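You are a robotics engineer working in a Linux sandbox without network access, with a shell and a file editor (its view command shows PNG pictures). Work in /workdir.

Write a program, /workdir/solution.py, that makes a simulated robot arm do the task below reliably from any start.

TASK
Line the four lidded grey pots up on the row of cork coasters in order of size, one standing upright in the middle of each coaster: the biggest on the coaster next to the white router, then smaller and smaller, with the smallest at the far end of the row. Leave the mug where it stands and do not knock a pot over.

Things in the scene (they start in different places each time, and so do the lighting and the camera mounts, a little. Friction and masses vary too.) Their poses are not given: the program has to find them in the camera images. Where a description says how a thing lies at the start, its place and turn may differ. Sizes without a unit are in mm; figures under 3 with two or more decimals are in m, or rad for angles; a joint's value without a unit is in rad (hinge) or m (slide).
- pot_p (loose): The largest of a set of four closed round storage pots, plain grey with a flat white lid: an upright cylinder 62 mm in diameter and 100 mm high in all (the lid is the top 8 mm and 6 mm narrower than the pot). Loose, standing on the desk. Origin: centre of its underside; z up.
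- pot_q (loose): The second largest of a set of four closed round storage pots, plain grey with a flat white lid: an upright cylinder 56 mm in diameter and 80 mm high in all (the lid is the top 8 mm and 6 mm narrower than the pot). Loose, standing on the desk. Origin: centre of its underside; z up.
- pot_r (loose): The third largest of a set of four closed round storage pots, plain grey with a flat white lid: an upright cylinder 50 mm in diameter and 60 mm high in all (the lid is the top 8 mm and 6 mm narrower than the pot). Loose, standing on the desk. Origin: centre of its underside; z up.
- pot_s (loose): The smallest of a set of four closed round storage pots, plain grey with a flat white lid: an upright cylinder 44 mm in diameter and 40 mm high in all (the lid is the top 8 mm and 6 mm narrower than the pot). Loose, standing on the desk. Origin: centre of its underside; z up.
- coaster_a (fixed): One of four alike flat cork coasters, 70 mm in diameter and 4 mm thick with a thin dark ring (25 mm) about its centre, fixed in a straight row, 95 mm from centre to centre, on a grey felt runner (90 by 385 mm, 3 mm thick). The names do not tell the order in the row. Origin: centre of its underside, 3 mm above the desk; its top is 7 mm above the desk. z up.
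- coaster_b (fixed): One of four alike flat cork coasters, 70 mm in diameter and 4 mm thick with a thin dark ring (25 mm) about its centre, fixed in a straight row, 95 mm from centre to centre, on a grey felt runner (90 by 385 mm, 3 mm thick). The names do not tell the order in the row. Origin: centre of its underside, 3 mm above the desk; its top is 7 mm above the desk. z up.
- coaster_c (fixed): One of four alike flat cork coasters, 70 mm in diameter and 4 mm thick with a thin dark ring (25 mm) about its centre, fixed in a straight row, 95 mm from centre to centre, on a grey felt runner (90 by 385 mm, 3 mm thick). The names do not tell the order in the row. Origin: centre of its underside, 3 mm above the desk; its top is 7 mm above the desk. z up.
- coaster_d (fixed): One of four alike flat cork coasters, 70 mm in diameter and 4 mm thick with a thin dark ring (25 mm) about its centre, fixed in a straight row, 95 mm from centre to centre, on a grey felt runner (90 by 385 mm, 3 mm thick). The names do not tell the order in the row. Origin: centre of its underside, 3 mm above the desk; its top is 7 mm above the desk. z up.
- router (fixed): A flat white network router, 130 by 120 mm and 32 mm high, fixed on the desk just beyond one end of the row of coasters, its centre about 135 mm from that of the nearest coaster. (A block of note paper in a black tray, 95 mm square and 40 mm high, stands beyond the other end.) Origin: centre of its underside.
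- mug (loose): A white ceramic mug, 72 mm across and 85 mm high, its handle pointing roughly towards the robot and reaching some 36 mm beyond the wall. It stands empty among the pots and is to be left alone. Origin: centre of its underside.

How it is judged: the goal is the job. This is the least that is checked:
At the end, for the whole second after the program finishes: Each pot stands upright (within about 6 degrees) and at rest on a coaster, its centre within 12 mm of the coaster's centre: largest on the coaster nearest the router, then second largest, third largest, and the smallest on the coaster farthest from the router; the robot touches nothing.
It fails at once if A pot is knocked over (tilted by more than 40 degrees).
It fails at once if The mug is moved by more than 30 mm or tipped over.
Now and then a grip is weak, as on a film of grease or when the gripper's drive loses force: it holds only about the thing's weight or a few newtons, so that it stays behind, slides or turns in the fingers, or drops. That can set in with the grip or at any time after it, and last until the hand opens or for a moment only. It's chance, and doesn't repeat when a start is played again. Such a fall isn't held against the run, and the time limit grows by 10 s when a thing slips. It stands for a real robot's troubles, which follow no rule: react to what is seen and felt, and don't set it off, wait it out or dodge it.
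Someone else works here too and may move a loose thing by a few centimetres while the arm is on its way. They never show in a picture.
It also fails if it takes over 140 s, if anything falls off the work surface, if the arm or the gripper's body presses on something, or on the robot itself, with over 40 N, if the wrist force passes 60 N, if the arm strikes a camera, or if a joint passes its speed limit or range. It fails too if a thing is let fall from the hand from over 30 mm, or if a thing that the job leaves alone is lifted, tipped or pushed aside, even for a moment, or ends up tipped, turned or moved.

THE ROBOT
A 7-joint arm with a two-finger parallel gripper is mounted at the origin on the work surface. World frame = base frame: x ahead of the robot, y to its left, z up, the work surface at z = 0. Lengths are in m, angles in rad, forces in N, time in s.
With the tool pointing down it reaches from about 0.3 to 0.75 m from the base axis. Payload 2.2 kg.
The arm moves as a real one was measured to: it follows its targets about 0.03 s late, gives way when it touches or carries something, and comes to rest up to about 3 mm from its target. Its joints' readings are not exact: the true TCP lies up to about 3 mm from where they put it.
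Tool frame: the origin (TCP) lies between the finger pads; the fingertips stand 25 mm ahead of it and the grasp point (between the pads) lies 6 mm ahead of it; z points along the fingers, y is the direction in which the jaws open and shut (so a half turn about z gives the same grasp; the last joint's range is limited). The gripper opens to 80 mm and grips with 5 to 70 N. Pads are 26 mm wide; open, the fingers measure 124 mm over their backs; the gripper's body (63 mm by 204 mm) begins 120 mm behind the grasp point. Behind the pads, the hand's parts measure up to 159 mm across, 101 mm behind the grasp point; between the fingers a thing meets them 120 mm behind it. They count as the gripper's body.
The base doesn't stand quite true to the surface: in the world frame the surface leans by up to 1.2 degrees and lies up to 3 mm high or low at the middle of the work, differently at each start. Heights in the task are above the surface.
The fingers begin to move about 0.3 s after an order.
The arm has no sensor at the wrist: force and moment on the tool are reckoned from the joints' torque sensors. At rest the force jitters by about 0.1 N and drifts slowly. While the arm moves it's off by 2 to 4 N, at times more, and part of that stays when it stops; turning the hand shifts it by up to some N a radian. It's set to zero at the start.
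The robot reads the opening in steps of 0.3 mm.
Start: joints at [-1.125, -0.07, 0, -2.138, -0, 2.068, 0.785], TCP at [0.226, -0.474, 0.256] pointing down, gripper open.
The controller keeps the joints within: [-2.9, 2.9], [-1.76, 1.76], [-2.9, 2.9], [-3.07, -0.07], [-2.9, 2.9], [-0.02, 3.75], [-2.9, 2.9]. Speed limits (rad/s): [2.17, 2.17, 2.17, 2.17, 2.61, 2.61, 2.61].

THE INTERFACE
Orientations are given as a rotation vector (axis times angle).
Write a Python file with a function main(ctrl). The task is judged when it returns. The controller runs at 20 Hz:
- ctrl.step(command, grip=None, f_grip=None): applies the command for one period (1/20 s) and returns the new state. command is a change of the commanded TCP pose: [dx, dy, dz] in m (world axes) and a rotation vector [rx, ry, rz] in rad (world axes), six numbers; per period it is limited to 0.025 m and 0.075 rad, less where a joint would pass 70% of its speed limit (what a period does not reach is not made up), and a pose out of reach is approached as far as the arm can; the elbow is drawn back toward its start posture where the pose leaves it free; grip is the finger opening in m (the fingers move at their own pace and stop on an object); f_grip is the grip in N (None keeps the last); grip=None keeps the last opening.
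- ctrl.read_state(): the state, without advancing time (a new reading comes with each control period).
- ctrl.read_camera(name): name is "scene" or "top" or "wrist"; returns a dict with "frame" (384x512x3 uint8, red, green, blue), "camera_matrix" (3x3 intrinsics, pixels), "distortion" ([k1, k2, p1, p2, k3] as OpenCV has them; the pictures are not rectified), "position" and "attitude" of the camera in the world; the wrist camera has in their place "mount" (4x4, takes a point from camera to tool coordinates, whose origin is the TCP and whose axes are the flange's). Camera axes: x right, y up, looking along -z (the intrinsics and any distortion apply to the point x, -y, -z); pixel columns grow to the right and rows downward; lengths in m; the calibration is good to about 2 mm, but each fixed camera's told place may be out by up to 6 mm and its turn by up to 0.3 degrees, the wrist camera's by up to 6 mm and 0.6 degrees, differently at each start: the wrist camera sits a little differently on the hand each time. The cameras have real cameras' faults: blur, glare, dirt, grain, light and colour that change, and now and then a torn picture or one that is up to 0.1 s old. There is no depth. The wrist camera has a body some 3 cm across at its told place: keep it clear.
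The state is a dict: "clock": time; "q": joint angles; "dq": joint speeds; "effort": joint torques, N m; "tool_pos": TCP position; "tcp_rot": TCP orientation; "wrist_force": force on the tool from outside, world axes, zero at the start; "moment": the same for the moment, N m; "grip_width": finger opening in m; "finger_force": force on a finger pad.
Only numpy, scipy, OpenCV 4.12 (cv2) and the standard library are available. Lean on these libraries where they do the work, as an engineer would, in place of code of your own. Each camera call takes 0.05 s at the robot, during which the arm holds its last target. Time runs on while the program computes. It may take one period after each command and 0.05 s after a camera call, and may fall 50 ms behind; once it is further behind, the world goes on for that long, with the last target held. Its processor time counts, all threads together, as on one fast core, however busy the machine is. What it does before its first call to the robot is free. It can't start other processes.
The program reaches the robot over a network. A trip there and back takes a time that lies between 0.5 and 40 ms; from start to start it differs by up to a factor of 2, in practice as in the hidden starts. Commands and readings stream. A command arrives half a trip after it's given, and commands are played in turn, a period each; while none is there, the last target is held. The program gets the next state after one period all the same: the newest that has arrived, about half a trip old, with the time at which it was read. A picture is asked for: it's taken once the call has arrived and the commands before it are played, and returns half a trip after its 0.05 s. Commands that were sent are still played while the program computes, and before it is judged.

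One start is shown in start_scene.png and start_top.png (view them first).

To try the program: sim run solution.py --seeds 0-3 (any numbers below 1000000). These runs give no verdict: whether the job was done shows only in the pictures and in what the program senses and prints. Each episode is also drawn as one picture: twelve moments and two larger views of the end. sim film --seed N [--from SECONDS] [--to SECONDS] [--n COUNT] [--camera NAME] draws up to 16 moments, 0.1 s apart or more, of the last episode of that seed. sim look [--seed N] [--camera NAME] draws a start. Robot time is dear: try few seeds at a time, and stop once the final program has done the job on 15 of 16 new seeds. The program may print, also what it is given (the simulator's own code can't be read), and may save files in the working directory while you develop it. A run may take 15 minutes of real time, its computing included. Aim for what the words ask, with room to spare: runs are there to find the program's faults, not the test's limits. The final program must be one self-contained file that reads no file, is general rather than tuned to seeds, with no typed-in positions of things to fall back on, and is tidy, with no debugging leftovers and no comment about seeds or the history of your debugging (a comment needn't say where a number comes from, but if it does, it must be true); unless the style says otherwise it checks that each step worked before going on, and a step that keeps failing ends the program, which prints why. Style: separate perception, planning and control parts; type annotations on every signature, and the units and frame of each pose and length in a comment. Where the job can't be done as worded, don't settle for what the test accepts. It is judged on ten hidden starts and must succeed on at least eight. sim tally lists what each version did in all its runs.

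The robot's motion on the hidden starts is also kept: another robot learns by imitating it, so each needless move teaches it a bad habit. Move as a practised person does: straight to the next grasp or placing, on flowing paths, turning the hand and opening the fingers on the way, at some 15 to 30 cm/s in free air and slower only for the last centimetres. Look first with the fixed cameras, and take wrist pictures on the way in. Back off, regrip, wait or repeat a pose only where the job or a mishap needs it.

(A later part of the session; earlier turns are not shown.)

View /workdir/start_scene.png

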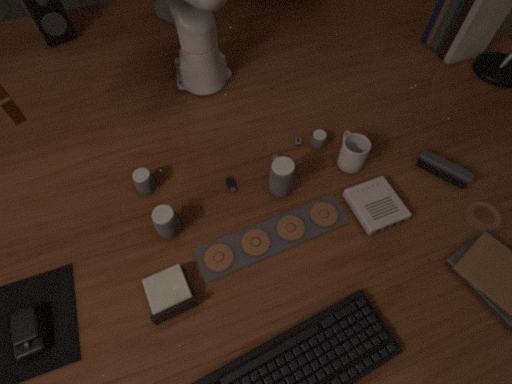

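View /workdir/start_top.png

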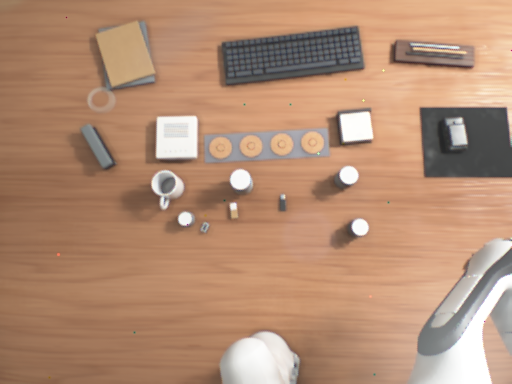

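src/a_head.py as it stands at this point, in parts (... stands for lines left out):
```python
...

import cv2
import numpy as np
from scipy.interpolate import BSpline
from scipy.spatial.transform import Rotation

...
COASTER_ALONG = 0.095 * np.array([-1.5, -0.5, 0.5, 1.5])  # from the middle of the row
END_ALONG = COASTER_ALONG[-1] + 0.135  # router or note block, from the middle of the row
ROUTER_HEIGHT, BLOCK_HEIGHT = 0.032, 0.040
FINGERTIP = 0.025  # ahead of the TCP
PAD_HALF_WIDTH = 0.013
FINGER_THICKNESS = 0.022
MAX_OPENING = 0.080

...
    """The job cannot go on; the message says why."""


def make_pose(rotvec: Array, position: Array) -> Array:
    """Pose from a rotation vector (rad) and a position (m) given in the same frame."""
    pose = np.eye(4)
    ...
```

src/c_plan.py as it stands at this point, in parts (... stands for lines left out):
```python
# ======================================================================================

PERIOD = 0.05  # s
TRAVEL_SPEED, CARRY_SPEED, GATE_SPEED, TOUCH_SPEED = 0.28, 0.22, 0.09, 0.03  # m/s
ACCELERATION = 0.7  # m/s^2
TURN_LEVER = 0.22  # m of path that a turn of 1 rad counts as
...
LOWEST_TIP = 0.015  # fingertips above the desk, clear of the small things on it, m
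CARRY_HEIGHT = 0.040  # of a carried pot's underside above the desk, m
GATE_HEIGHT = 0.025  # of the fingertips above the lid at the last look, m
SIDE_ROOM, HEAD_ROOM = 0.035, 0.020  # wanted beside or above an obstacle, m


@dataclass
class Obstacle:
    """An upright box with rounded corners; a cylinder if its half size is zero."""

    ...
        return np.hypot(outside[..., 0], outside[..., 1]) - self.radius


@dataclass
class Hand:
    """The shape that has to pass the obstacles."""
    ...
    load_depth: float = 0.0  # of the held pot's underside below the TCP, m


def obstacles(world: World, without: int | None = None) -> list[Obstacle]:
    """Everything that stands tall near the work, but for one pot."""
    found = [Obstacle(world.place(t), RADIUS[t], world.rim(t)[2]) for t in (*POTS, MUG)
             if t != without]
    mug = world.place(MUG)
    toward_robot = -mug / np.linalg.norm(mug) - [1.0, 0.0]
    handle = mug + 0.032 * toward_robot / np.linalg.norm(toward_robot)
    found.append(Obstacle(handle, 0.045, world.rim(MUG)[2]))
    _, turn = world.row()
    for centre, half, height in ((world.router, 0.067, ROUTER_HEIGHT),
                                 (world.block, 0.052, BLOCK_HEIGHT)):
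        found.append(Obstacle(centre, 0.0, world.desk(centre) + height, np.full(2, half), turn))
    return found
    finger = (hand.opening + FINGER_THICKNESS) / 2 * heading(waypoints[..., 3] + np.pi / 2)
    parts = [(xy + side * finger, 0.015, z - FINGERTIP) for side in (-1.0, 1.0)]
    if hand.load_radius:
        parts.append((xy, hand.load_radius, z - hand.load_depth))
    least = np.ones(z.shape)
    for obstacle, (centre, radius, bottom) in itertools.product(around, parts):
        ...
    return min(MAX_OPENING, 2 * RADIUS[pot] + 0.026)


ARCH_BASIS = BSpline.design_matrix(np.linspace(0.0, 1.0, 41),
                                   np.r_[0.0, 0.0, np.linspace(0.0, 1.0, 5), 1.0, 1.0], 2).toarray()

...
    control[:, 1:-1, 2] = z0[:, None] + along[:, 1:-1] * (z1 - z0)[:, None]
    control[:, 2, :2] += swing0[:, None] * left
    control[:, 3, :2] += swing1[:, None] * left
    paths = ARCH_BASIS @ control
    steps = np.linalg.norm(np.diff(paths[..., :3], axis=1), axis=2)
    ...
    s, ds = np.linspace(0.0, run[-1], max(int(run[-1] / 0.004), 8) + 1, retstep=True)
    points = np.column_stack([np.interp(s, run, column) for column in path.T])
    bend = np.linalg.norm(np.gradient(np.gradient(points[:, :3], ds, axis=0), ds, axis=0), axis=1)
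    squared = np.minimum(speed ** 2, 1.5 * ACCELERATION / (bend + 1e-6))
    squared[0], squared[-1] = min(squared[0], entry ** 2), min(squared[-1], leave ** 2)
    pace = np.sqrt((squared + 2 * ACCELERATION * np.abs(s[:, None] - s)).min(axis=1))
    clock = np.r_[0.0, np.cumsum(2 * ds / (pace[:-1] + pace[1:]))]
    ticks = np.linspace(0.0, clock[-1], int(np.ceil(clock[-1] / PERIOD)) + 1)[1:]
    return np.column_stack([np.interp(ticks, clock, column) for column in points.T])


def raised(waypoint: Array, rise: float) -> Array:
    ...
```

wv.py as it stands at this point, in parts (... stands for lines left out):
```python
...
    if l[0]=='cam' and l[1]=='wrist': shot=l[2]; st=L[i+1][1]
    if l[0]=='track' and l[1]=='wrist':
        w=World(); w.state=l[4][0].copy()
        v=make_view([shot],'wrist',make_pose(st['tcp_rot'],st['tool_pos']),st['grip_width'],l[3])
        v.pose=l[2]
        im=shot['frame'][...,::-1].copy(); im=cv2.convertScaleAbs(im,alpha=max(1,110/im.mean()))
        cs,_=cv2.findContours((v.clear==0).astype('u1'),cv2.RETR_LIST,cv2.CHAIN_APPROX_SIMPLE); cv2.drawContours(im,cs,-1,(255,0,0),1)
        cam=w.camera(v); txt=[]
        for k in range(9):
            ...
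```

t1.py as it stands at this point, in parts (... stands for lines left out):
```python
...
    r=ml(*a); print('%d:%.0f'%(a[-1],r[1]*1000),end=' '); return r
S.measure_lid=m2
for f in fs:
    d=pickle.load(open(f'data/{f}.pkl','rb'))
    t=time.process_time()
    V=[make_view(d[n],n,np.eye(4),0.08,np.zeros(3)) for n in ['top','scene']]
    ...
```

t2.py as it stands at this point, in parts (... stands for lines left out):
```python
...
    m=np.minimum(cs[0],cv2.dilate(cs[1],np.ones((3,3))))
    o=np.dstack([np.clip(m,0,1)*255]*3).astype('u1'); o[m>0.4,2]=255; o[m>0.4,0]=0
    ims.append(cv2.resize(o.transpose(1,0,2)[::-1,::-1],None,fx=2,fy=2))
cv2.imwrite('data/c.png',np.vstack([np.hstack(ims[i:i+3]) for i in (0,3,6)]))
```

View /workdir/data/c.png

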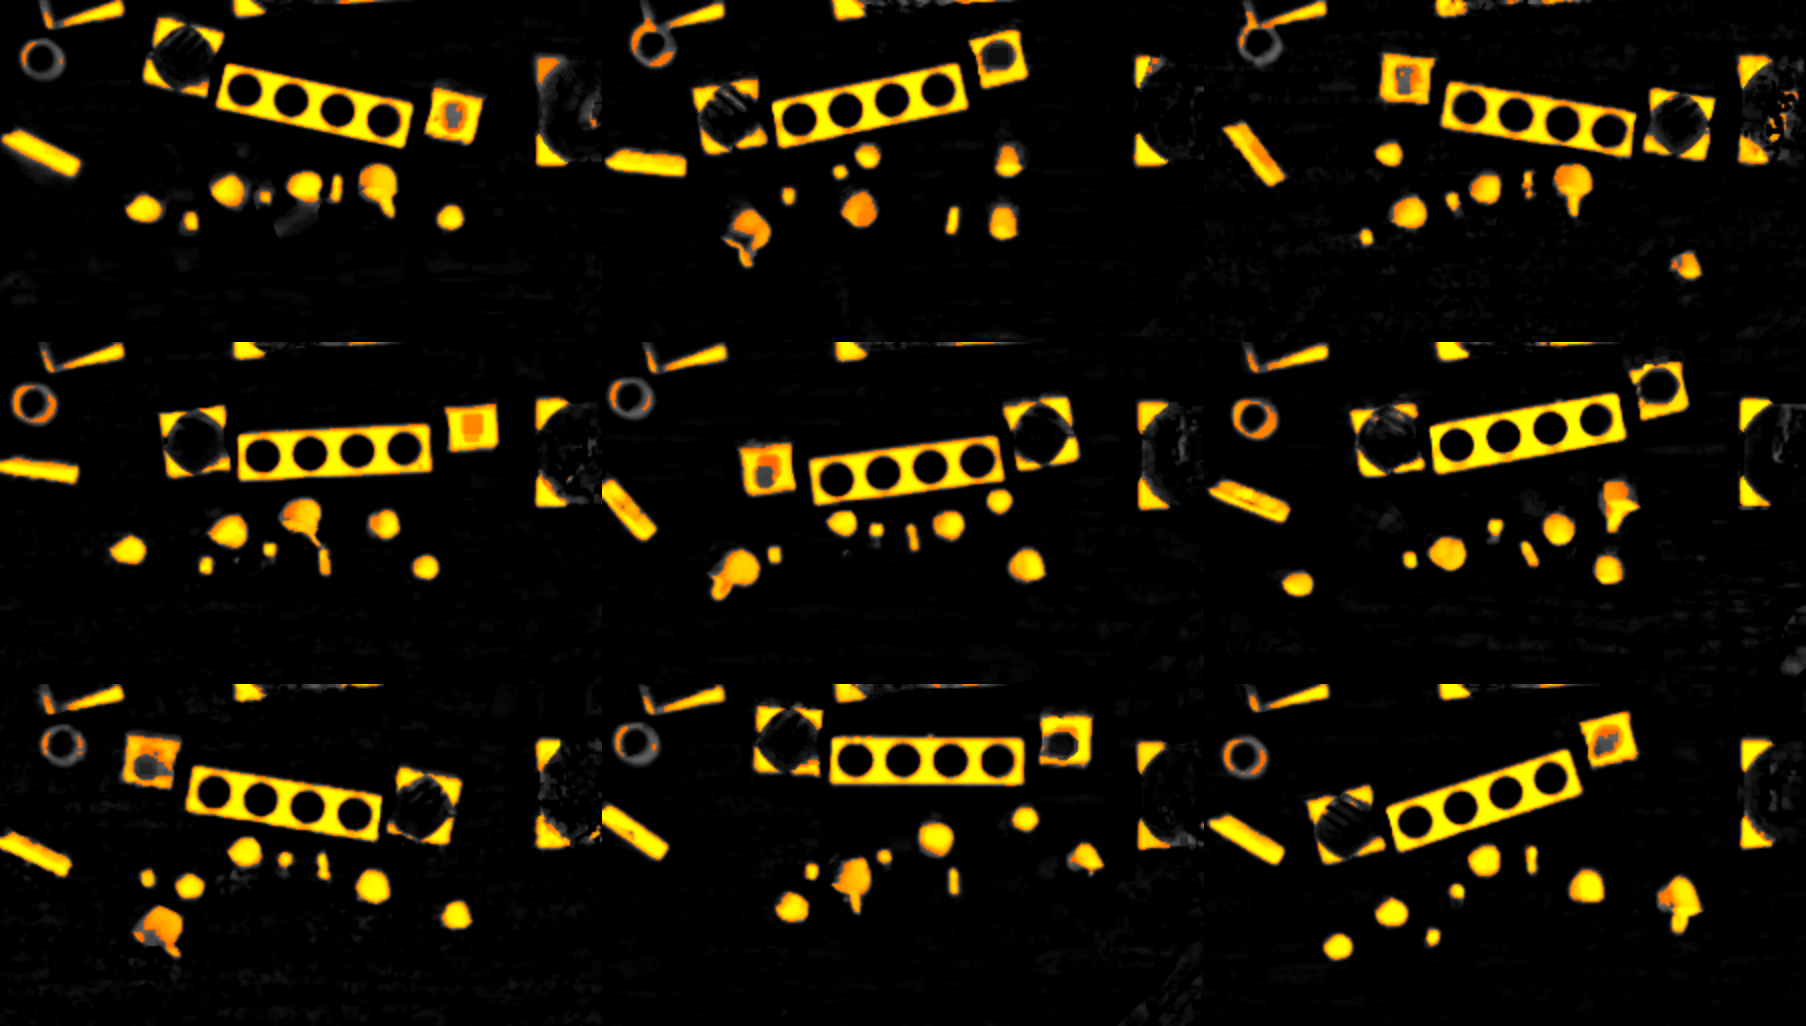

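```bash
cd /workdir; python3 - <<'E'
import re
def sub(s,a,b):
    assert s.count(a)==1,(s.count(a),a)
    return s.replace(a,b)
def cut(s,a,b,new=''):
    i=s.index(a); j=s.index(b,i); return s[:i]+new+s[j:]

# ---------------- head
s=open('src/a_head.py').read()
s=sub(s,"import BSpline","import BSpline, CubicHermiteSpline")
s=sub(s,"PAD_HALF_WIDTH = 0.013\n","")
s=sub(s,"FINGERTIP = ","RUNNER_HALF = np.array([0.1925, 0.045])  # along and across the row\nFINGERTIP = ")
s=sub(s,"def make_pose",'''@dataclass
class Obstacle:
    """An upright box with rounded corners; a cylinder if its half size is zero."""

    centre: Array  # world xy, m
    radius: float  # m
    top: float  # world z, m
    half: Array = field(default_factory=lambda: np.zeros(2))  # without the radius, m
    turn: float = 0.0  # rad

    def distance(self, xy: Array) -> Array:
        """Level distance (m) from world points (..., 2; m)."""
        axes = heading(self.turn + np.array([0.0, np.pi / 2]))
        outside = np.maximum(np.abs((xy - self.centre) @ axes.T) - self.half, 0.0)
        return np.hypot(outside[..., 0], outside[..., 1]) - self.radius


def make_pose''')
open('src/a_head.py','w').write(s)

# ---------------- perception
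s=open('src/b_perc.py').read()
s=sub(s,"    clear: Array  # 1 where the robot's own fingers are not in the way, else 0\n","")
s=cut(s,"def make_view","    shot = shots[0]",'''def make_view(shots: Sequence[dict], camera: str, tool: Array, lag: Array) -> View:
    """Merge shots from one place. tool: its pose in the world; lag: see View."""
''')
s=cut(s,"    clear = np.ones(white","def homography",'''    if camera == "wrist":
        pose = tool @ np.asarray(shot["mount"], float)
    else:
        pose = make_pose(shot["attitude"], shot["position"])
    return View(camera, white, warm, matrix, pose @ np.diag([1.0, -1.0, -1.0, 1.0]), lag, tool)


''')
s=sub(s,"world, m\n\n\n@dataclass\nclass Circle","world, m\n    tool: Array  # pose of the tool in the world at that moment, m\n\n\n@dataclass\nclass Circle")
s=sub(s,''', cell: float,
            border: int = cv2.BORDER_REPLICATE) -> Array:''',", cell: float) -> Array:")
s=sub(s,"flags=cv2.INTER_LINEAR | cv2.WARP_INVERSE_MAP, borderMode=border)","flags=cv2.INTER_LINEAR | cv2.WARP_INVERSE_MAP,\n                               borderMode=cv2.BORDER_REPLICATE)")
s=sub(s,", clear: Array | float = 1.0","")
s=sub(s,"gain = clear /","gain = 1.0 /")
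s=sub(s,"    clear = flatten(view.clear, to_pixels, half, cell, cv2.BORDER_CONSTANT)\n","")
s=s.replace(", cell, clear)",", cell)")
s=sub(s,"        visible = cv2.remap(view.clear, where, None, cv2.INTER_NEAREST)[:, 6:-6].min(axis=1) > 0\n","        visible = np.all((where > 0) & (where < np.array(image.shape[::-1]) - 1), axis=(1, 2))\n")
s=sub(s,'''    rays = np.arange(len(RAYS))
''','''    rays = np.arange(len(RAYS))
    # On the camera's side the wall below the outline shows too and may be just as bright.
    eye = transform(np.linalg.inv(plane), camera[:3, 3])
    wall = LID_HEIGHT * (heading(RAYS) @ (eye[:2] - guess) - radius) / abs(eye[2]) / pixel
    trust = np.where(wall > 0.7, 0.3, 1.0)
''')
s=sub(s,"weight = usable.astype(float)","weight = usable * trust")
s=sub(s,"weight = usable / (1.0","weight = usable * trust / (1.0")
s=sub(s,"        self.router, self.block = np.zeros(2), np.zeros(2)  # world xy (m), set by find_row\n",
"""        self.fixtures: list[Obstacle] = []  # the router, the note block and other large things
        self.litter: list[Obstacle] = []  # small, low things
""")
s=cut(s,"    def centre_between_jaws","    def jacobian",'''    def centre_between_jaws(self, view: View, lid: Array) -> None:
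        """Update with the fact that a held lid (tool frame, m) is midway between the jaws."""
        local = transform(np.linalg.inv(self.camera(view)) @ view.tool, lid)

        def sideways(state: Array) -> Array:
            return transform(np.linalg.inv(view.tool) @ self.camera(view, state), local)[1:2]

        self.correct(-sideways(self.state), self.jacobian(sideways), np.array([[0.0007 ** 2]]))

''')
s=sub(s,'''    world.router = routers[side][0]
    world.block, _ = find_square(world, views, ends[1 - side], angle, BLOCK_HEIGHT, 0.043)
''','''    block, _ = find_square(world, views, ends[1 - side], angle, BLOCK_HEIGHT, 0.043)
    world.fixtures = [Obstacle(xy, 0.0, world.desk(xy) + height, np.full(2, half), angle)
                      for xy, half, height in ((routers[side][0], 0.067, ROUTER_HEIGHT),
                                               (block, 0.052, BLOCK_HEIGHT))]
''')
s=sub(s,"def level_plane",'''def obstacles(world: World, without: int | None = None) -> list[Obstacle]:
    """Everything that stands tall on the desk, but for one pot."""
    found = [Obstacle(world.place(t), RADIUS[t], world.rim(t)[2]) for t in (*POTS, MUG)
             if t != without]
    mug = world.place(MUG)
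    toward_robot = -mug / np.linalg.norm(mug) - [1.0, 0.0]
    handle = mug + 0.032 * toward_robot / np.linalg.norm(toward_robot)  # covers where it may be
    return found + [Obstacle(handle, 0.045, world.rim(MUG)[2])] + world.fixtures


def level_plane''')
s=sub(s,"def find_near",'''def find_others(world: World, views: Sequence[View]) -> None:
    """Note whatever else lies on the desk: patches that no view shows in the wood's colour."""
    cell, plane = 0.004, level_plane(world, SURVEY_CENTRE, COASTER_TOP)
    greyness = []
    for view in views:
        camera = world.camera(view)
        warm = cv2.GaussianBlur(view.warm, (0, 0), 1.0)
        patch = flatten(warm, homography(view, camera, plane), SURVEY_HALF, cell)
        wood = cv2.medianBlur(np.clip(80 * patch + 80, 0, 255).astype(np.uint8), 31) / 80 - 1
        lids = transform(np.linalg.inv(camera), np.array([world.rim(pot) for pot in POTS]))
        pixels = (lids / lids[:, 2:]) @ view.matrix[:2].T
        grey = np.median(cv2.remap(warm, pixels[None].astype(np.float32), None, cv2.INTER_NEAREST))
        greyness.append(cv2.dilate((wood - patch) / np.maximum(wood - grey, 0.15), np.ones((2, 2))))
    mask = np.min(greyness, axis=0) > 0.4
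    corner = SURVEY_CENTRE - cell * (np.array(mask.shape[::-1]) // 2)
    middle, turn = world.row()
    rows, columns = np.nonzero(mask)
    points = corner + cell * np.c_[columns, rows]
    known = obstacles(world) + [Obstacle(middle, 0.0, 0.0, RUNNER_HALF, turn)]
    mask[rows, columns] = np.min([thing.distance(points) for thing in known], axis=0) > 0.016
    for outline in cv2.findContours(mask.astype(np.uint8), cv2.RETR_EXTERNAL, cv2.CHAIN_APPROX_NONE)[0]:
        centre, size, degrees = cv2.minAreaRect(outline)
        xy, half = corner + cell * np.array(centre), cell * np.array(size) / 2
        if cv2.contourArea(outline) >= 4:
            kind, height = (world.fixtures, 0.06) if half.max() > 0.04 else (world.litter, 0.015)
            kind.append(Obstacle(xy, 0.008, world.desk(xy) + height, half, np.radians(degrees)))


def find_near''')
s=cut(s,"def measure_held","    best, cell",'''def measure_held(world: World, view: View, pot: int, lid: Array) -> Array | None:
    """Centre of the held pot's lid, last seen at lid (both: tool frame, m)."""
    camera = np.linalg.inv(view.tool) @ world.camera(view)
''')
s=sub(s,'''    if circle is None or circle.support < 0.4:
        return None
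    return camera[:3, 3] + (circle.centre - camera[:3, 3]) / circle.scale
''','''    if circle is None or circle.support < 0.5:
        return None
    ray = circle.centre - camera[:3, 3]
    by_size = camera[:3, 3] + ray / circle.scale
    if by_size[2] > lid[2] + 0.006:  # it has slid down in the fingers
        return by_size
    return camera[:3, 3] + ray * (lid[2] - camera[2, 3]) / ray[2]
''')
open('src/b_perc.py','w').write(s)

# ---------------- planning
s=open('src/c_plan.py').read()
s=cut(s,"@dataclass\nclass Obstacle","@dataclass\nclass Hand")
s=cut(s,"def obstacles","def room")
s=sub(s,"0.28, 0.22, 0.09, 0.03","0.28, 0.22, 0.06, 0.025")
s=sub(s,"        parts.append((xy, hand.load_radius, z - hand.load_depth))","        parts.append((xy, hand.load_radius, z - hand.load_depth - SLIDE_ROOM))")
s=sub(s,"SIDE_ROOM, HEAD_ROOM = 0.035, 0.020  # wanted beside or above an obstacle, m\n","SIDE_ROOM, HEAD_ROOM = 0.035, 0.020  # wanted beside or above an obstacle, m\nSLIDE_ROOM = 0.015  # more head room under a pot, which may slide down in the fingers, m\n")
s=cut(s,"ARCH_BASIS","def veer",'''def spline(control: Array, samples: int) -> Array:
    """Points along the quadratic B-splines with control points (..., 6, n)."""
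    knots = np.r_[0.0, 0.0, np.linspace(0.0, 1.0, 5), 1.0, 1.0]
    return BSpline.design_matrix(np.linspace(0.0, 1.0, samples), knots, 2).toarray() @ control


def plan_arch(start: Array, end: Array, levels: tuple[float, float], hand: Hand,
              around: Sequence[Obstacle], litter: Sequence[Obstacle] = ()) -> Array:
    """A short, clear, smooth path between two waypoints that arrives from above.

    levels: world z (m) to which the TCP rises at least, near the start and near the end.
    A pot is rather taken round a thing than over it, so that it lands flat if it drops.
    """
    span = end[:2] - start[:2]
    length = max(float(np.linalg.norm(span)), 1e-6)
    left = np.array([-span[1], span[0]]) / length
    bend = min(0.07 / length, 1 / 3)  # share of the way that each end's bend takes
    shapes = [(*rises, 0.0, 0.0, bend) for rises in itertools.product(0.03 * np.arange(4), repeat=2)]
    if hand.load_radius:
        swings = (-0.13, -0.09, -0.06, -0.03, 0.0, 0.03, 0.06, 0.09, 0.13)
        shapes += [(0.0, 0.0, a, b, share) for a in swings for b in swings for share in (0.15, 0.3)
                   if a * b >= 0.0]
    rise0, rise1, swing0, swing1, share = np.array(shapes).T[..., None]
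    along = np.array([0, 0, 0, 1, 1, 1]) + share * np.array([0, 0, 1, -1, 0, 0])
    control = start + along[..., None] * (end - start)
    control[:, 1:-1, 2] = ((1 - along) * (levels[0] + rise0) + along * (levels[1] + rise1))[:, 1:-1]
    control[:, 2, :2] += swing0 * left
    control[:, 3, :2] += swing1 * left
    paths = spline(control, 41)
    steps = np.linalg.norm(np.diff(paths[..., :3], axis=1), axis=2)
    paths = paths[:, 1:]
    near = [o for o in around if o.distance(start[:2] + span / 2) < length / 2 + 0.2]
    tight = 1.0 - room(paths, hand, near)
    toll = 1.0 + 12.0 * tight ** 2
    for thing in litter:
        toll += np.clip(1.0 - (thing.distance(paths[..., :2]) - hand.load_radius) / 0.01, 0.0, 1.0)
    cost = (steps * toll).sum(axis=1) + 5.0 * np.maximum(tight.max(axis=1) - 0.6, 0.0)
    if hand.load_radius:
        cost += (rise0 + rise1)[:, 0]
    return spline(control[np.argmin(cost)], 400)


''')
s=sub(s,"    ticks = np.linspace(0.0, clock[-1], int(np.ceil(clock[-1] / PERIOD)) + 1)[1:]\n    return np.column_stack([np.interp(ticks, clock, column) for column in points.T])",
"    ticks = np.linspace(0.0, clock[-1], int(np.ceil(clock[-1] / PERIOD)) + 1)[1:]\n    reached = CubicHermiteSpline(clock, s, pace)(ticks)\n    return np.column_stack([np.interp(reached, run, column) for column in path.T])")
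s=sub(s,"1.5 * ACCELERATION / (bend","1.2 * ACCELERATION / (bend")
open('src/c_plan.py','w').write(s)
E
cat > src/d_ctrl.py <<'E'

# ======================================================================================
# Control: the arm's moves, and the job as a chain of checked steps
# ======================================================================================

GRIP_FORCE = 30.0  # N
SQUEEZE = 0.003  # by which the opening reads less than a firmly held pot's width, m
BUMP_FORCE, TOUCH_FORCE = 10.0, 4.0  # upward, N
EXPOSURE = 0.05  # a picture is this much older than the state that follows it, s
CENTRED = 0.006  # a pot farther than this from its coaster's centre is set again, m
ATTEMPTS = 5  # per pot
LOOSE, EVERYTHING = frozenset((*POTS, MUG)), frozenset((*POTS, MUG, *COASTERS))


class Mishap(Exception):
    """A step did not work; the job looks again and goes on."""


class Arm:
    """Streams waypoints to the controller and takes pictures."""

    def __init__(self, ctrl: Any) -> None:
        self.ctrl = ctrl
        self.state = ctrl.read_state()
        tool = self.tool()
        self.target = np.r_[tool[:3, 3], np.arctan2(tool[1, 0], tool[0, 0])]  # waypoint
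        self.velocity = np.zeros(4)  # of the target, per s
        self.order = MAX_OPENING  # the opening that is sent with each step, m

    def tool(self) -> Array:
        """Measured pose of the tool in the world."""
        return make_pose(self.state["tcp_rot"], self.state["tool_pos"])

    def speed(self) -> float:
        """Speed of the target, m/s."""
        return float(np.linalg.norm(self.velocity[:3]))

    def opening(self) -> float:
        """Measured opening of the fingers, m."""
        return float(self.state["grip_width"])

    def grip_force(self) -> float:
        """Force on a finger pad, N."""
        return float(self.state["finger_force"])

    def guard(self, force: float) -> Callable[[], bool]:
        """A test of whether the upward force on the tool has risen by force (N) from now."""
        limit = self.state["wrist_force"][2] + force
        return lambda: bool(self.state["wrist_force"][2] > limit)

    def step(self, waypoint: Array) -> None:
        """Head for a waypoint for one period."""
        change = waypoint - self.target
        self.state = self.ctrl.step(np.r_[change[:3], 0.0, 0.0, change[3]], self.order, GRIP_FORCE)
        self.target, self.velocity = waypoint.copy(), change / PERIOD

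    def follow(self, waypoints: Array, stop: Callable[[], bool] = lambda: False) -> bool:
        """Play one waypoint per period; False if stop cut that short."""
        for waypoint in waypoints:
            self.step(waypoint)
            if stop():
                return False
        return True

    def brake(self) -> None:
        """Come to rest along the present direction."""
        velocity = self.velocity
        for share in np.linspace(1.0, 0.0, int(self.speed() / (2 * ACCELERATION * PERIOD)) + 2)[1:]:
            self.step(self.target + share * velocity * PERIOD)

    def wait(self, done: Callable[[], bool], timeout: float) -> bool:
        """Stay put until done; False if timeout (s) passes first."""
        deadline = self.state["clock"] + timeout
        while not done():
            if self.state["clock"] > deadline:
                return False
            self.step(self.target)
        return True

    def look(self, camera: str, shots: int = 1) -> View:
        """Take a picture, or the median of three."""
        before = self.state
        frames = [self.ctrl.read_camera(camera) for _ in range(shots)]
        self.state = self.ctrl.read_state()
        tool = self.tool()
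        share = EXPOSURE / max(self.state["clock"] - before["clock"], EXPOSURE)
        tool[:3, 3] += share * (before["tool_pos"] - self.state["tool_pos"])
        return make_view(frames, camera, tool, 0.1 * self.velocity[:3])


class Job:
    """Takes each pot to its coaster."""

    def __init__(self, ctrl: Any) -> None:
        self.arm = Arm(ctrl)
        self.world = World()
        self.home = self.arm.target.copy()  # waypoint out of the fixed cameras' way

    def run(self) -> None:
        """Look, then move pots until all are seen in their places."""
        views = [self.arm.look(camera, 3) for camera in ("top", "scene")]
        find_row(self.world, views)
        self.survey(views)
        find_others(self.world, views)
        attempts = [0] * len(POTS)
        while pots := self.misplaced():
            pot = choose_pot(self.world, self.arm.target[:2], pots)
            attempts[pot] += 1
            if attempts[pot] > ATTEMPTS:
                self.withdraw()
                raise JobError(f"{NAMES[pot]} is not in place after {ATTEMPTS} attempts")
            try:
                self.approach(pot)
                if pot in self.misplaced():
                    self.carry(pot, self.grip(pot))
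                    self.release(pot)
            except Mishap as mishap:
                print(f"{NAMES[pot]}: {mishap}")
                self.recover(pot)
            if not self.misplaced():
                self.withdraw()
                for camera in ("wrist", "scene", "top"):
                    track(self.world, self.arm.look(camera), POTS)

    def survey(self, views: Sequence[View]) -> None:
        """Locate all loose things afresh in the fixed cameras' views."""
        find_loose(self.world, views)
        for view in views:
            track(self.world, view, EVERYTHING)

    def watch_others(self, pot: int) -> None:
        """Use the fingers' delay to see whether any other thing has been moved."""
        for camera in ("scene", "top"):
            track(self.world, self.arm.look(camera), LOOSE - {pot})

    def offset(self, pot: int) -> float:
        """Distance (m) of a pot from its coaster's centre."""
        return float(np.linalg.norm(self.world.place(pot) - self.world.place(COASTERS[pot])))

    def misplaced(self) -> list[int]:
        """The pots that are not in the middle of their coasters."""
        return [pot for pot in POTS if self.offset(pot) > CENTRED]

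    def headroom(self) -> float:
        """Rise (m) that takes the fingertips above any pot between them."""
        tips = self.arm.target[2] - FINGERTIP
        return max([0.0] + [self.world.rim(pot)[2] + 0.004 - tips for pot in POTS
                            if np.linalg.norm(self.world.place(pot) - self.arm.target[:2]) < 0.07])

    def travel(self, goal: Array, opening: float, leave: float) -> None:
        """Take the empty hand to a waypoint; opening in m, speed on arrival in m/s."""
        arm, rise = self.arm, self.headroom()
        start = raised(arm.target, rise)
        if rise == 0.0 and np.linalg.norm(goal[:2] - start[:2]) < 0.02 and goal[2] < start[2]:
            path = veer(start, goal, start[2] - goal[2])
        else:
            levels = (start[2] + (0.02 if rise else 0.0), goal[2] + 0.02)
            path = plan_arch(start, goal, levels, Hand(MAX_OPENING), obstacles(self.world))
        for waypoint in schedule(np.vstack([arm.target, path]), TRAVEL_SPEED, leave=leave):
            if waypoint[2] > start[2] - 0.015:
                arm.order = opening
            arm.step(waypoint)

    def stations(self, pot: int) -> tuple[Array, Array]:
        """Waypoints of the last look above a pot and of the grasp."""
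        world = self.world
        position, around = grasp_position(world, pot), obstacles(world, pot) + world.litter
        yaw = choose_yaw(position, Hand(opening_for(pot)), around, self.arm.target[3])
        gate = np.r_[position[:2], world.rim(pot)[2] + GATE_HEIGHT + FINGERTIP, yaw]
        return gate, np.r_[position, yaw]

    def approach(self, pot: int) -> None:
        """Bring the open fingers round a pot, looking at it on the way in."""
        arm, world, hand = self.arm, self.world, Hand(opening_for(pot))
        gate, grasp = self.stations(pot)
        if np.linalg.norm(grasp[:3] - arm.target[:3]) < 0.01:  # it is between them already
            arm.follow(schedule(np.array([arm.target, np.r_[grasp[:3], arm.target[3]]]), GATE_SPEED))
            return
        for _ in range(3):
            self.travel(gate, hand.opening, GATE_SPEED)
            if pot not in track(world, arm.look("wrist"), EVERYTHING):
                arm.brake()
                self.search(pot)
            if pot not in self.misplaced():
                return
            gate, grasp = self.stations(pot)
            unturned, around = np.r_[grasp[:3], arm.target[3]], obstacles(world, pot)
            fits = room(unturned, hand, around) > min(0.3, room(grasp, hand, around) - 0.1)
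            if fits and np.linalg.norm(gate[:2] - arm.target[:2]) < 0.014:
                break
        else:
            raise Mishap("it does not stay where it was seen")
        waypoints = schedule(veer(arm.target, unturned, GATE_HEIGHT - 0.003), 0.12, arm.speed())
        if not arm.follow(waypoints[:-3], arm.guard(BUMP_FORCE)):
            raise Mishap("the fingers came down on something")
        arm.order = closure_for(pot)  # the fingers start to move only after the arm has arrived
        arm.follow(waypoints[-3:])

    def grip(self, pot: int) -> Array:
        """Close on the pot between the fingers; returns its lid's centre (tool frame, m)."""
        arm, world = self.arm, self.world
        arm.order = closure_for(pot)
        arm.step(arm.target)
        track(world, arm.look("wrist"), EVERYTHING)
        self.watch_others(pot)
        width = 2 * RADIUS[pot] - SQUEEZE
        arm.wait(lambda: arm.grip_force() > 0.9 * GRIP_FORCE or arm.opening() < width - 0.008, 0.8)
        lid = transform(np.linalg.inv(arm.tool()), world.rim(pot))
        if abs(arm.opening() - width) > 0.004 or abs(lid[0]) > 0.012:
            raise Mishap("the fingers did not close on its middle")
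        return lid * [1.0, 0.0, 1.0]

    def seat(self, pot: int, lid: Array, yaw: float) -> Array:
        """Waypoint at which a pot held with its lid there (tool, m) stands on its coaster."""
        centre = self.world.rim(COASTERS[pot])
        return np.r_[centre[:2] - lid[0] * heading(yaw), centre[2] + HEIGHT[pot] + lid[2], yaw]

    def lost(self, pot: int) -> bool:
        """Whether the fingers have closed further than the pot's lid would let them."""
        return self.arm.opening() < 2 * RIM[pot] - SQUEEZE - 0.003

    def check_held(self, pot: int) -> None:
        """Raise a Mishap if the pot has left the fingers."""
        if self.lost(pot):
            self.world.relocate(pot, self.arm.state["tool_pos"][:2])
            raise Mishap("it slipped out of the fingers")

    def carry(self, pot: int, lid: Array) -> None:
        """Take the held pot (lid centre: tool frame, m) to its coaster and set it down."""
        arm, world = self.arm, self.world
        origin, around, depth = arm.target.copy(), obstacles(world, pot), HEIGHT[pot] + lid[2]
        yaw = choose_yaw(self.seat(pot, lid, 0.0)[:3], Hand(opening_for(pot)), around, origin[3])
        start, end = raised(origin, GRIP_DEPTH), raised(self.seat(pot, lid, yaw), GRIP_DEPTH)
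        levels = (origin[2] + CARRY_HEIGHT, end[2] - GRIP_DEPTH + CARRY_HEIGHT - COASTER_TOP / 2)
        arch = plan_arch(start, end, levels, Hand(arm.opening(), RADIUS[pot], depth), around,
                         world.litter)
        for waypoint in schedule(np.vstack([origin, arch]), CARRY_SPEED, leave=GATE_SPEED):
            self.check_held(pot)
            if arm.grip_force() < GRIP_FORCE / 2 and arm.target[2] < start[2] - 0.005:
                print(f"{NAMES[pot]}: the grip gave way at the lift")
                arm.brake()
                arm.follow(schedule(np.array([arm.target, origin]), GATE_SPEED), arm.guard(BUMP_FORCE))
                return
            arm.step(waypoint)
        view = arm.look("wrist")
        seen = measure_held(world, view, pot, lid)
        print("held", lid, seen, arm.grip_force(), arm.opening())
        if seen is not None:
            lid = seen
            world.centre_between_jaws(view, lid)
        world.relocate(pot, arm.target[:2])
        track(world, view, EVERYTHING - {pot})
        self.lower(pot, self.seat(pot, lid, yaw))
        world.relocate(pot, arm.state["tool_pos"][:2] + lid[0] * heading(yaw), 0.004)

    def lower(self, pot: int, seat: Array) -> None:
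        """Lower the held pot until it is felt to stand, at about the waypoint seat."""
        arm = self.arm
        above = raised(seat, min(0.005, arm.target[2] - seat[2] - 0.001))
        down = schedule(veer(arm.target, above, 0.012), GATE_SPEED, arm.speed(), TOUCH_SPEED)
        bumped = arm.guard(BUMP_FORCE)
        if arm.follow(down, lambda: self.lost(pot) or bumped()):
            down = schedule(np.array([above, raised(seat, -0.007)]), *[TOUCH_SPEED] * 3)
            touched = arm.guard(TOUCH_FORCE)
            arm.follow(down, lambda: self.lost(pot) or touched())
        self.check_held(pot)

    def release(self, pot: int) -> None:
        """Open the fingers and see where the pot stands."""
        arm = self.arm
        arm.order = opening_for(pot)
        arm.step(arm.target)
        self.watch_others(pot)
        if not arm.wait(lambda: arm.opening() > 2 * RADIUS[pot] + 0.004, 2.0):
            raise JobError("the fingers do not open")
        if pot not in track(self.world, arm.look("wrist"), EVERYTHING):
            raise Mishap("it is not to be seen where it was set down")
        print(f"{NAMES[pot]} stands {self.offset(pot) * 1000:.1f} mm from its coaster's centre")

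    def withdraw(self, room_above: float = 0.05) -> None:
        """Lift the open hand to room_above (m) over any pot between the fingers."""
        above = raised(self.arm.target, self.headroom() + room_above)
        self.arm.follow(schedule(np.array([self.arm.target, above]), CARRY_SPEED))

    def recover(self, pot: int) -> None:
        """Open the hand, rise a little and find a pot again."""
        arm = self.arm
        arm.order = opening_for(pot)
        arm.brake()
        if self.headroom() > 0.008:  # the fingers may still be on the pot
            arm.wait(lambda: arm.opening() > 2 * RADIUS[pot] + 0.004, 2.0)
        self.withdraw(GATE_HEIGHT)
        arm.wait(lambda: arm.opening() > 2 * RADIUS[pot], 2.0)
        self.search(pot)

    def search(self, pot: int) -> None:
        """Find a pot that is not where it was expected, from here or with the arm away."""
        arm, world = self.arm, self.world
        world.relocate(pot, world.place(pot))
        for camera in ("wrist", "scene", "top"):
            if pot in track(world, arm.look(camera), EVERYTHING, 0.12):
                return
        self.travel(self.home, MAX_OPENING, 0.0)
        self.survey([arm.look(camera, 3) for camera in ("top", "scene")])


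def main(ctrl: Any) -> None:
    """Do the job, or print why it could not be done."""
    try:
        Job(ctrl).run()
        print("All four pots stand on their coasters.")
    except JobError as error:
        print(f"Stopped: {error}.")
E
python3 - <<'E'
s=open('/workdir/src/c_plan.py').read()
s=s.replace('''def spline''','''def closure_for(pot: int) -> float:
    """Opening (m) to order for gripping a pot: well inside it, yet quick to undo."""
    return 2 * RADIUS[pot] - 0.020


def spline''',1)
open('/workdir/src/c_plan.py','w').write(s)
s=open('/workdir/wv.py').read()
s=s.replace(",st['grip_width'],l[3])",",l[3])")
s='\n'.join(l for l in s.split('\n') if 'findContours' not in l)
open('/workdir/wv.py','w').write(s)
E
sh build.sh
cat > t3.py <<'E'
# offline: draw planned carries for recorded starts
import pickle,time,sys,glob,numpy as np,cv2
cv2.setNumThreads(1)
from solution import *
fs=['p0_865','p_29353','p_28124','p_27498','p_28896','p_28436','p_32784','p_25988','p_31411']
def starts():
    for f in fs:
        d=pickle.load(open(f'data/{f}.pkl','rb')); yield d['top'],d['scene']
ims=[]
for top,scene in starts():
    t=time.process_time()
    V=[make_view(top,'top',np.eye(4),np.zeros(3)),make_view(scene,'scene',np.eye(4),np.zeros(3))]
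    w=World(); find_row(w,V); find_loose(w,V); n=[len(track(w,v,EVERYTHING)) for v in V]; find_others(w,V)
    print(n,len(w.fixtures),len(w.litter),'%.2f'%(time.process_time()-t),end=' ')
    cell=0.002
    im=flatten(top[0]['frame'][...,::-1].copy() if 0 else cv2.undistort(top[0]['frame'][...,::-1].copy(),V[0].matrix,top[0]['distortion']),homography(V[0],w.camera(V[0]),level_plane(w,SURVEY_CENTRE,.007)),SURVEY_HALF,cell)
    px=lambda p:np.round((p-SURVEY_CENTRE+SURVEY_HALF)/cell).astype(np.int32)
    g=np.stack(np.meshgrid(np.arange(im.shape[1]),np.arange(im.shape[0])),-1)*cell+SURVEY_CENTRE-SURVEY_HALF
    for o in obstacles(w): im[np.abs(o.distance(g)-.001)<.001]=(0,0,255)
    for o in w.litter: im[np.abs(o.distance(g)-.001)<.001]=(255,255,0)
    at=np.array([.226,-.474,.256,-1.125]); todo=list(POTS)
    while todo:
        p=choose_pot(w,at[:2],todo); todo.remove(p); ar=obstacles(w,p)
        pos=grasp_position(w,p); y0=choose_yaw(pos,Hand(opening_for(p)),ar+w.litter,at[3]); o=np.r_[pos,y0]
        depth=pos[2]-w.desk(pos[:2]); c=w.rim(COASTERS[p])+[0,0,depth]; y1=choose_yaw(c,Hand(opening_for(p)),ar,y0); e=np.r_[c,y1]
        t=time.process_time(); h=Hand(2*RADIUS[p],RADIUS[p],depth)
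        a=plan_arch(raised(o,.022),raised(e,.022),(o[2]+.04,e[2]+.0365),h,ar,w.litter); W=schedule(np.vstack([o,a]),.22,leave=.06)
        print('| %d up%.0f room%.2f/%.2f/%.2f turn%.0f,%.0f %.0fms'%(p,1000*(a[:,2].max()-o[2]),room(o,Hand(opening_for(p)),ar),room(a,h,ar).min(),room(e,Hand(opening_for(p)),ar),np.degrees(y0-at[3]),np.degrees(y1-y0),1000*(time.process_time()-t)),end=' ')
        cv2.polylines(im,[px(a[:,:2])],False,(0,255,0) if a[:,2].max()-o[2]<.06 else (255,0,255),1)
        for q in (o,e): d=heading(q[3]+np.pi/2)*opening_for(p)/2; cv2.line(im,tuple(px(q[:2]+d)),tuple(px(q[:2]-d)),(255,0,0),1)
        w.relocate(p,c[:2]); at=e
    print(); ims.append(im.transpose(1,0,2)[::-1,::-1])
cv2.imwrite('data/c.png',np.vstack([np.hstack(ims[i:i+3]) for i in (0,3,6)]))
E
python3 t3.py; python3 wv.py data/r_29188.pkl | grep -v mount
```

View /workdir/data/c.png

```text
[9, 9] 4 8 0.43 | 3 up95 room1.00/0.77/0.92 turn13,-9 6ms | 0 up43 room1.00/0.99/1.00 turn24,21 6ms | 1 up41 room1.00/0.93/0.88 turn12,45 6ms | 2 up40 room1.00/0.94/1.00 turn4,-3 7ms 
[9, 9] 5 8 0.40 | 1 up40 room1.00/0.93/1.00 turn18,27 8ms | 3 up41 room0.73/0.97/0.96 turn-13,-4 7ms | 2 up41 room1.00/1.00/1.00 turn4,-11 6ms | 0 up40 room1.00/0.83/0.95 turn24,-22 7ms 
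[9, 9] 4 10 0.41 | 2 up46 room1.00/0.68/1.00 turn6,27 7ms | 1 up67 room1.00/0.60/0.80 turn17,-41 7ms | 3 up41 room1.00/0.90/0.86 turn34,63 6ms | 0 up126 room1.00/0.72/0.86 turn-7,6 7ms 
[9, 9] 5 8 0.41 | 3 up44 room0.93/1.00/0.97 turn2,19 6ms | 1 up44 room1.00/1.00/1.00 turn9,12 7ms | 0 up43 room0.97/0.76/0.89 turn-1,-25 6ms | 2 up133 room1.00/0.49/0.96 turn37,-39 8ms 
[9, 9] 5 10 0.42 | 0 up71 room1.00/0.70/1.00 turn13,18 6ms | 3 up124 room0.97/0.63/0.72 turn29,58 8ms | 2 up42 room1.00/0.75/0.96 turn-19,20 7ms | 1 up42 room1.00/0.90/0.97 turn-30,41 6ms 
[9, 9] 5 9 0.40 | 1 up42 room1.00/1.00/1.00 turn21,18 7ms | 0 up40 room1.00/0.86/0.92 turn19,-36 6ms | 3 up39 room1.00/0.93/0.94 turn40,-29 9ms | 2 up41 room1.00/0.74/0.95 turn2,-14 8ms 
[9, 9] 5 9 0.41 | 2 up42 room1.00/0.39/1.00 turn11,26 8ms | 3 up41 room1.00/0.86/0.90 turn-26,-16 7ms | 1 up42 room1.00/0.88/0.89 turn37,-23 7ms | 0 up42 room1.00/0.92/0.91 turn18,-22 5ms 
[9, 9] 4 8 0.41 | 3 up43 room1.00/1.00/0.94 turn16,3 5ms | 0 up44 room1.00/0.88/1.00 turn18,15 6ms | 2 up41 room0.87/0.77/0.99 turn-14,-22 8ms | 1 up46 room1.00/0.93/0.90 turn7,-14 7ms 
[9, 9] 4 9 0.41 | 0 up41 room1.00/0.70/1.00 turn19,28 7ms | 2 up43 room1.00/0.52/1.00 turn43,-10 6ms | 1 up42 room1.00/0.77/0.90 turn-5,-46 5ms | 3 up131 room1.00/0.91/0.97 turn38,-34 8ms 
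2.3 approach(3,) 3:s0.989 u0.78 [-1.3  2.5] 8:s0.988 u0.72 [-5.3  3.7]
3.6 grip(3,) 3:s0.995 u0.67 [-3.6  2.2]
5.4 carry(3,) 8:s0.995 u0.56 [-1.4 -0.6]
6.3 release(3,) 3:s1.033 u0.72 [-1.2  1.8]
8.0 approach(0,) 0:s0.992 u0.79 [-3.4  0.8] 4:s0.990 u1.00 [-3.   3.1] 5:s1.008 u1.00 [-4.   1.1] 6:s1.006 u1.00 [-4.4  0.7] 7:s1.001 u0.90 [-5.   0.7] 8:s0.984 u0.51 [-5.6  1.7]
9.1 grip(0,) 0:s0.986 u0.72 [-1.4  1.8] 4:s1.002 u0.89 [-1.1 -0.6] 5:s1.007 u0.79 [1.2 2.1] 6:s1.012 u0.97 [0.5 0.4] 7:s1.009 u0.62 [ 0.  -0.8]
10.8 carry(0,) 3:s0.992 u0.61 [1.9 3.4] 5:s0.982 u0.53 [-0.1 -0.3] 6:s0.993 u1.00 [0.1 0.8] 7:s0.992 u1.00 [0.2 1.5] 8:s0.989 u0.69 [0.6 2.8]
11.8 release(0,) 0:s0.994 u0.79 [-2.6  0.7] 5:s1.004 u0.53 [-1.   0.4] 6:s1.008 u0.86 [-0.9 -0. ] 7:s1.006 u0.99 [-1.1 -0.8] 8:s0.999 u0.65 [-1.4 -1.7]
13.2 approach(1,) 1:s0.987 u0.90 [ 0.2 -0.6] 2:s0.920 u0.57 [-0.3 -1.5] 6:s0.986 u0.56 [-2.9  1.6] 7:s0.987 u0.67 [-2.7  2.4]
14.5 grip(1,) 1:s0.966 u0.71 [-0.9  0.3] 2:s0.986 u0.97 [-1.1  0.4]
16.7 search(1,) 1:s1.008 u0.88 [-3.5 -0.7] 2:s0.965 u0.64 [-1.   0.3] 3:s0.994 u0.61 [-0.7  1.7] 4:s0.989 u0.65 [0.1 1.9] 5:s0.997 u0.54 [-1.2 -0.2] 6:s0.997 u0.75 [-1.2  0.6] 7:s1.002 u0.99 [-1.3  0.6] 8:s0.997 u0.75 [-1.5  2.2]
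17.3 approach(1,) 1:s0.990 u0.86 [2.9 0.1] 2:s0.973 u0.82 [ 3.  -3.1] 6:s0.985 u0.72 [-0.9  2.6] 7:s0.988 u0.97 [-0.7  4. ] 8:s0.978 u0.50 [-0.3  6.1]
18.6 grip(1,) 1:s0.962 u0.62 [-1.4 -0.2] 2:s0.990 u0.96 [-0.7  0.9]
20.4 carry(1,) 0:s0.980 u0.78 [1.1 1.2] 6:s0.988 u0.62 [0.6 2.5]
21.5 release(1,) 0:s1.006 u0.97 [-0.2  1.9] 1:s0.991 u0.97 [-1.4 -1. ] 6:s0.999 u0.62 [-0.2  1.5]
23.6 approach(2,) 2:s0.988 u0.90 [0.9 1.4]
24.9 grip(2,) 2:s0.966 u0.81 [-1.  -0.7]
27.5 carry(2,) 1:s0.964 u0.85 [0.7 0. ] 6:s0.983 u0.54 [0.3 0.1] 7:s0.977 u0.58 [0.4 1.5]
28.6 release(2,) 1:s1.001 u0.94 [0.1 1.2] 2:s1.001 u1.00 [-0.5 -0.2] 3:s0.923 u0.51 [-1.5 -0.2] 6:s1.009 u0.51 [-0.2  1.3] 7:s0.996 u0.62 [0.1 0.7]
29.4 withdraw() 1:s1.001 u0.92 [-0.5  1.2] 2:s1.022 u0.82 [0.3 1.5] 3:s0.956 u0.50 [-1.4  0.2] 4:s1.005 u0.92 [-1.4  0.3] 5:s1.002 u0.51 [-0.5  1.8] 6:s1.016 u0.56 [-1.2  2. ] 7:s0.997 u0.68 [-0.6  1.3] 8:s1.022 u0.60 [-0.3  0.4]
```

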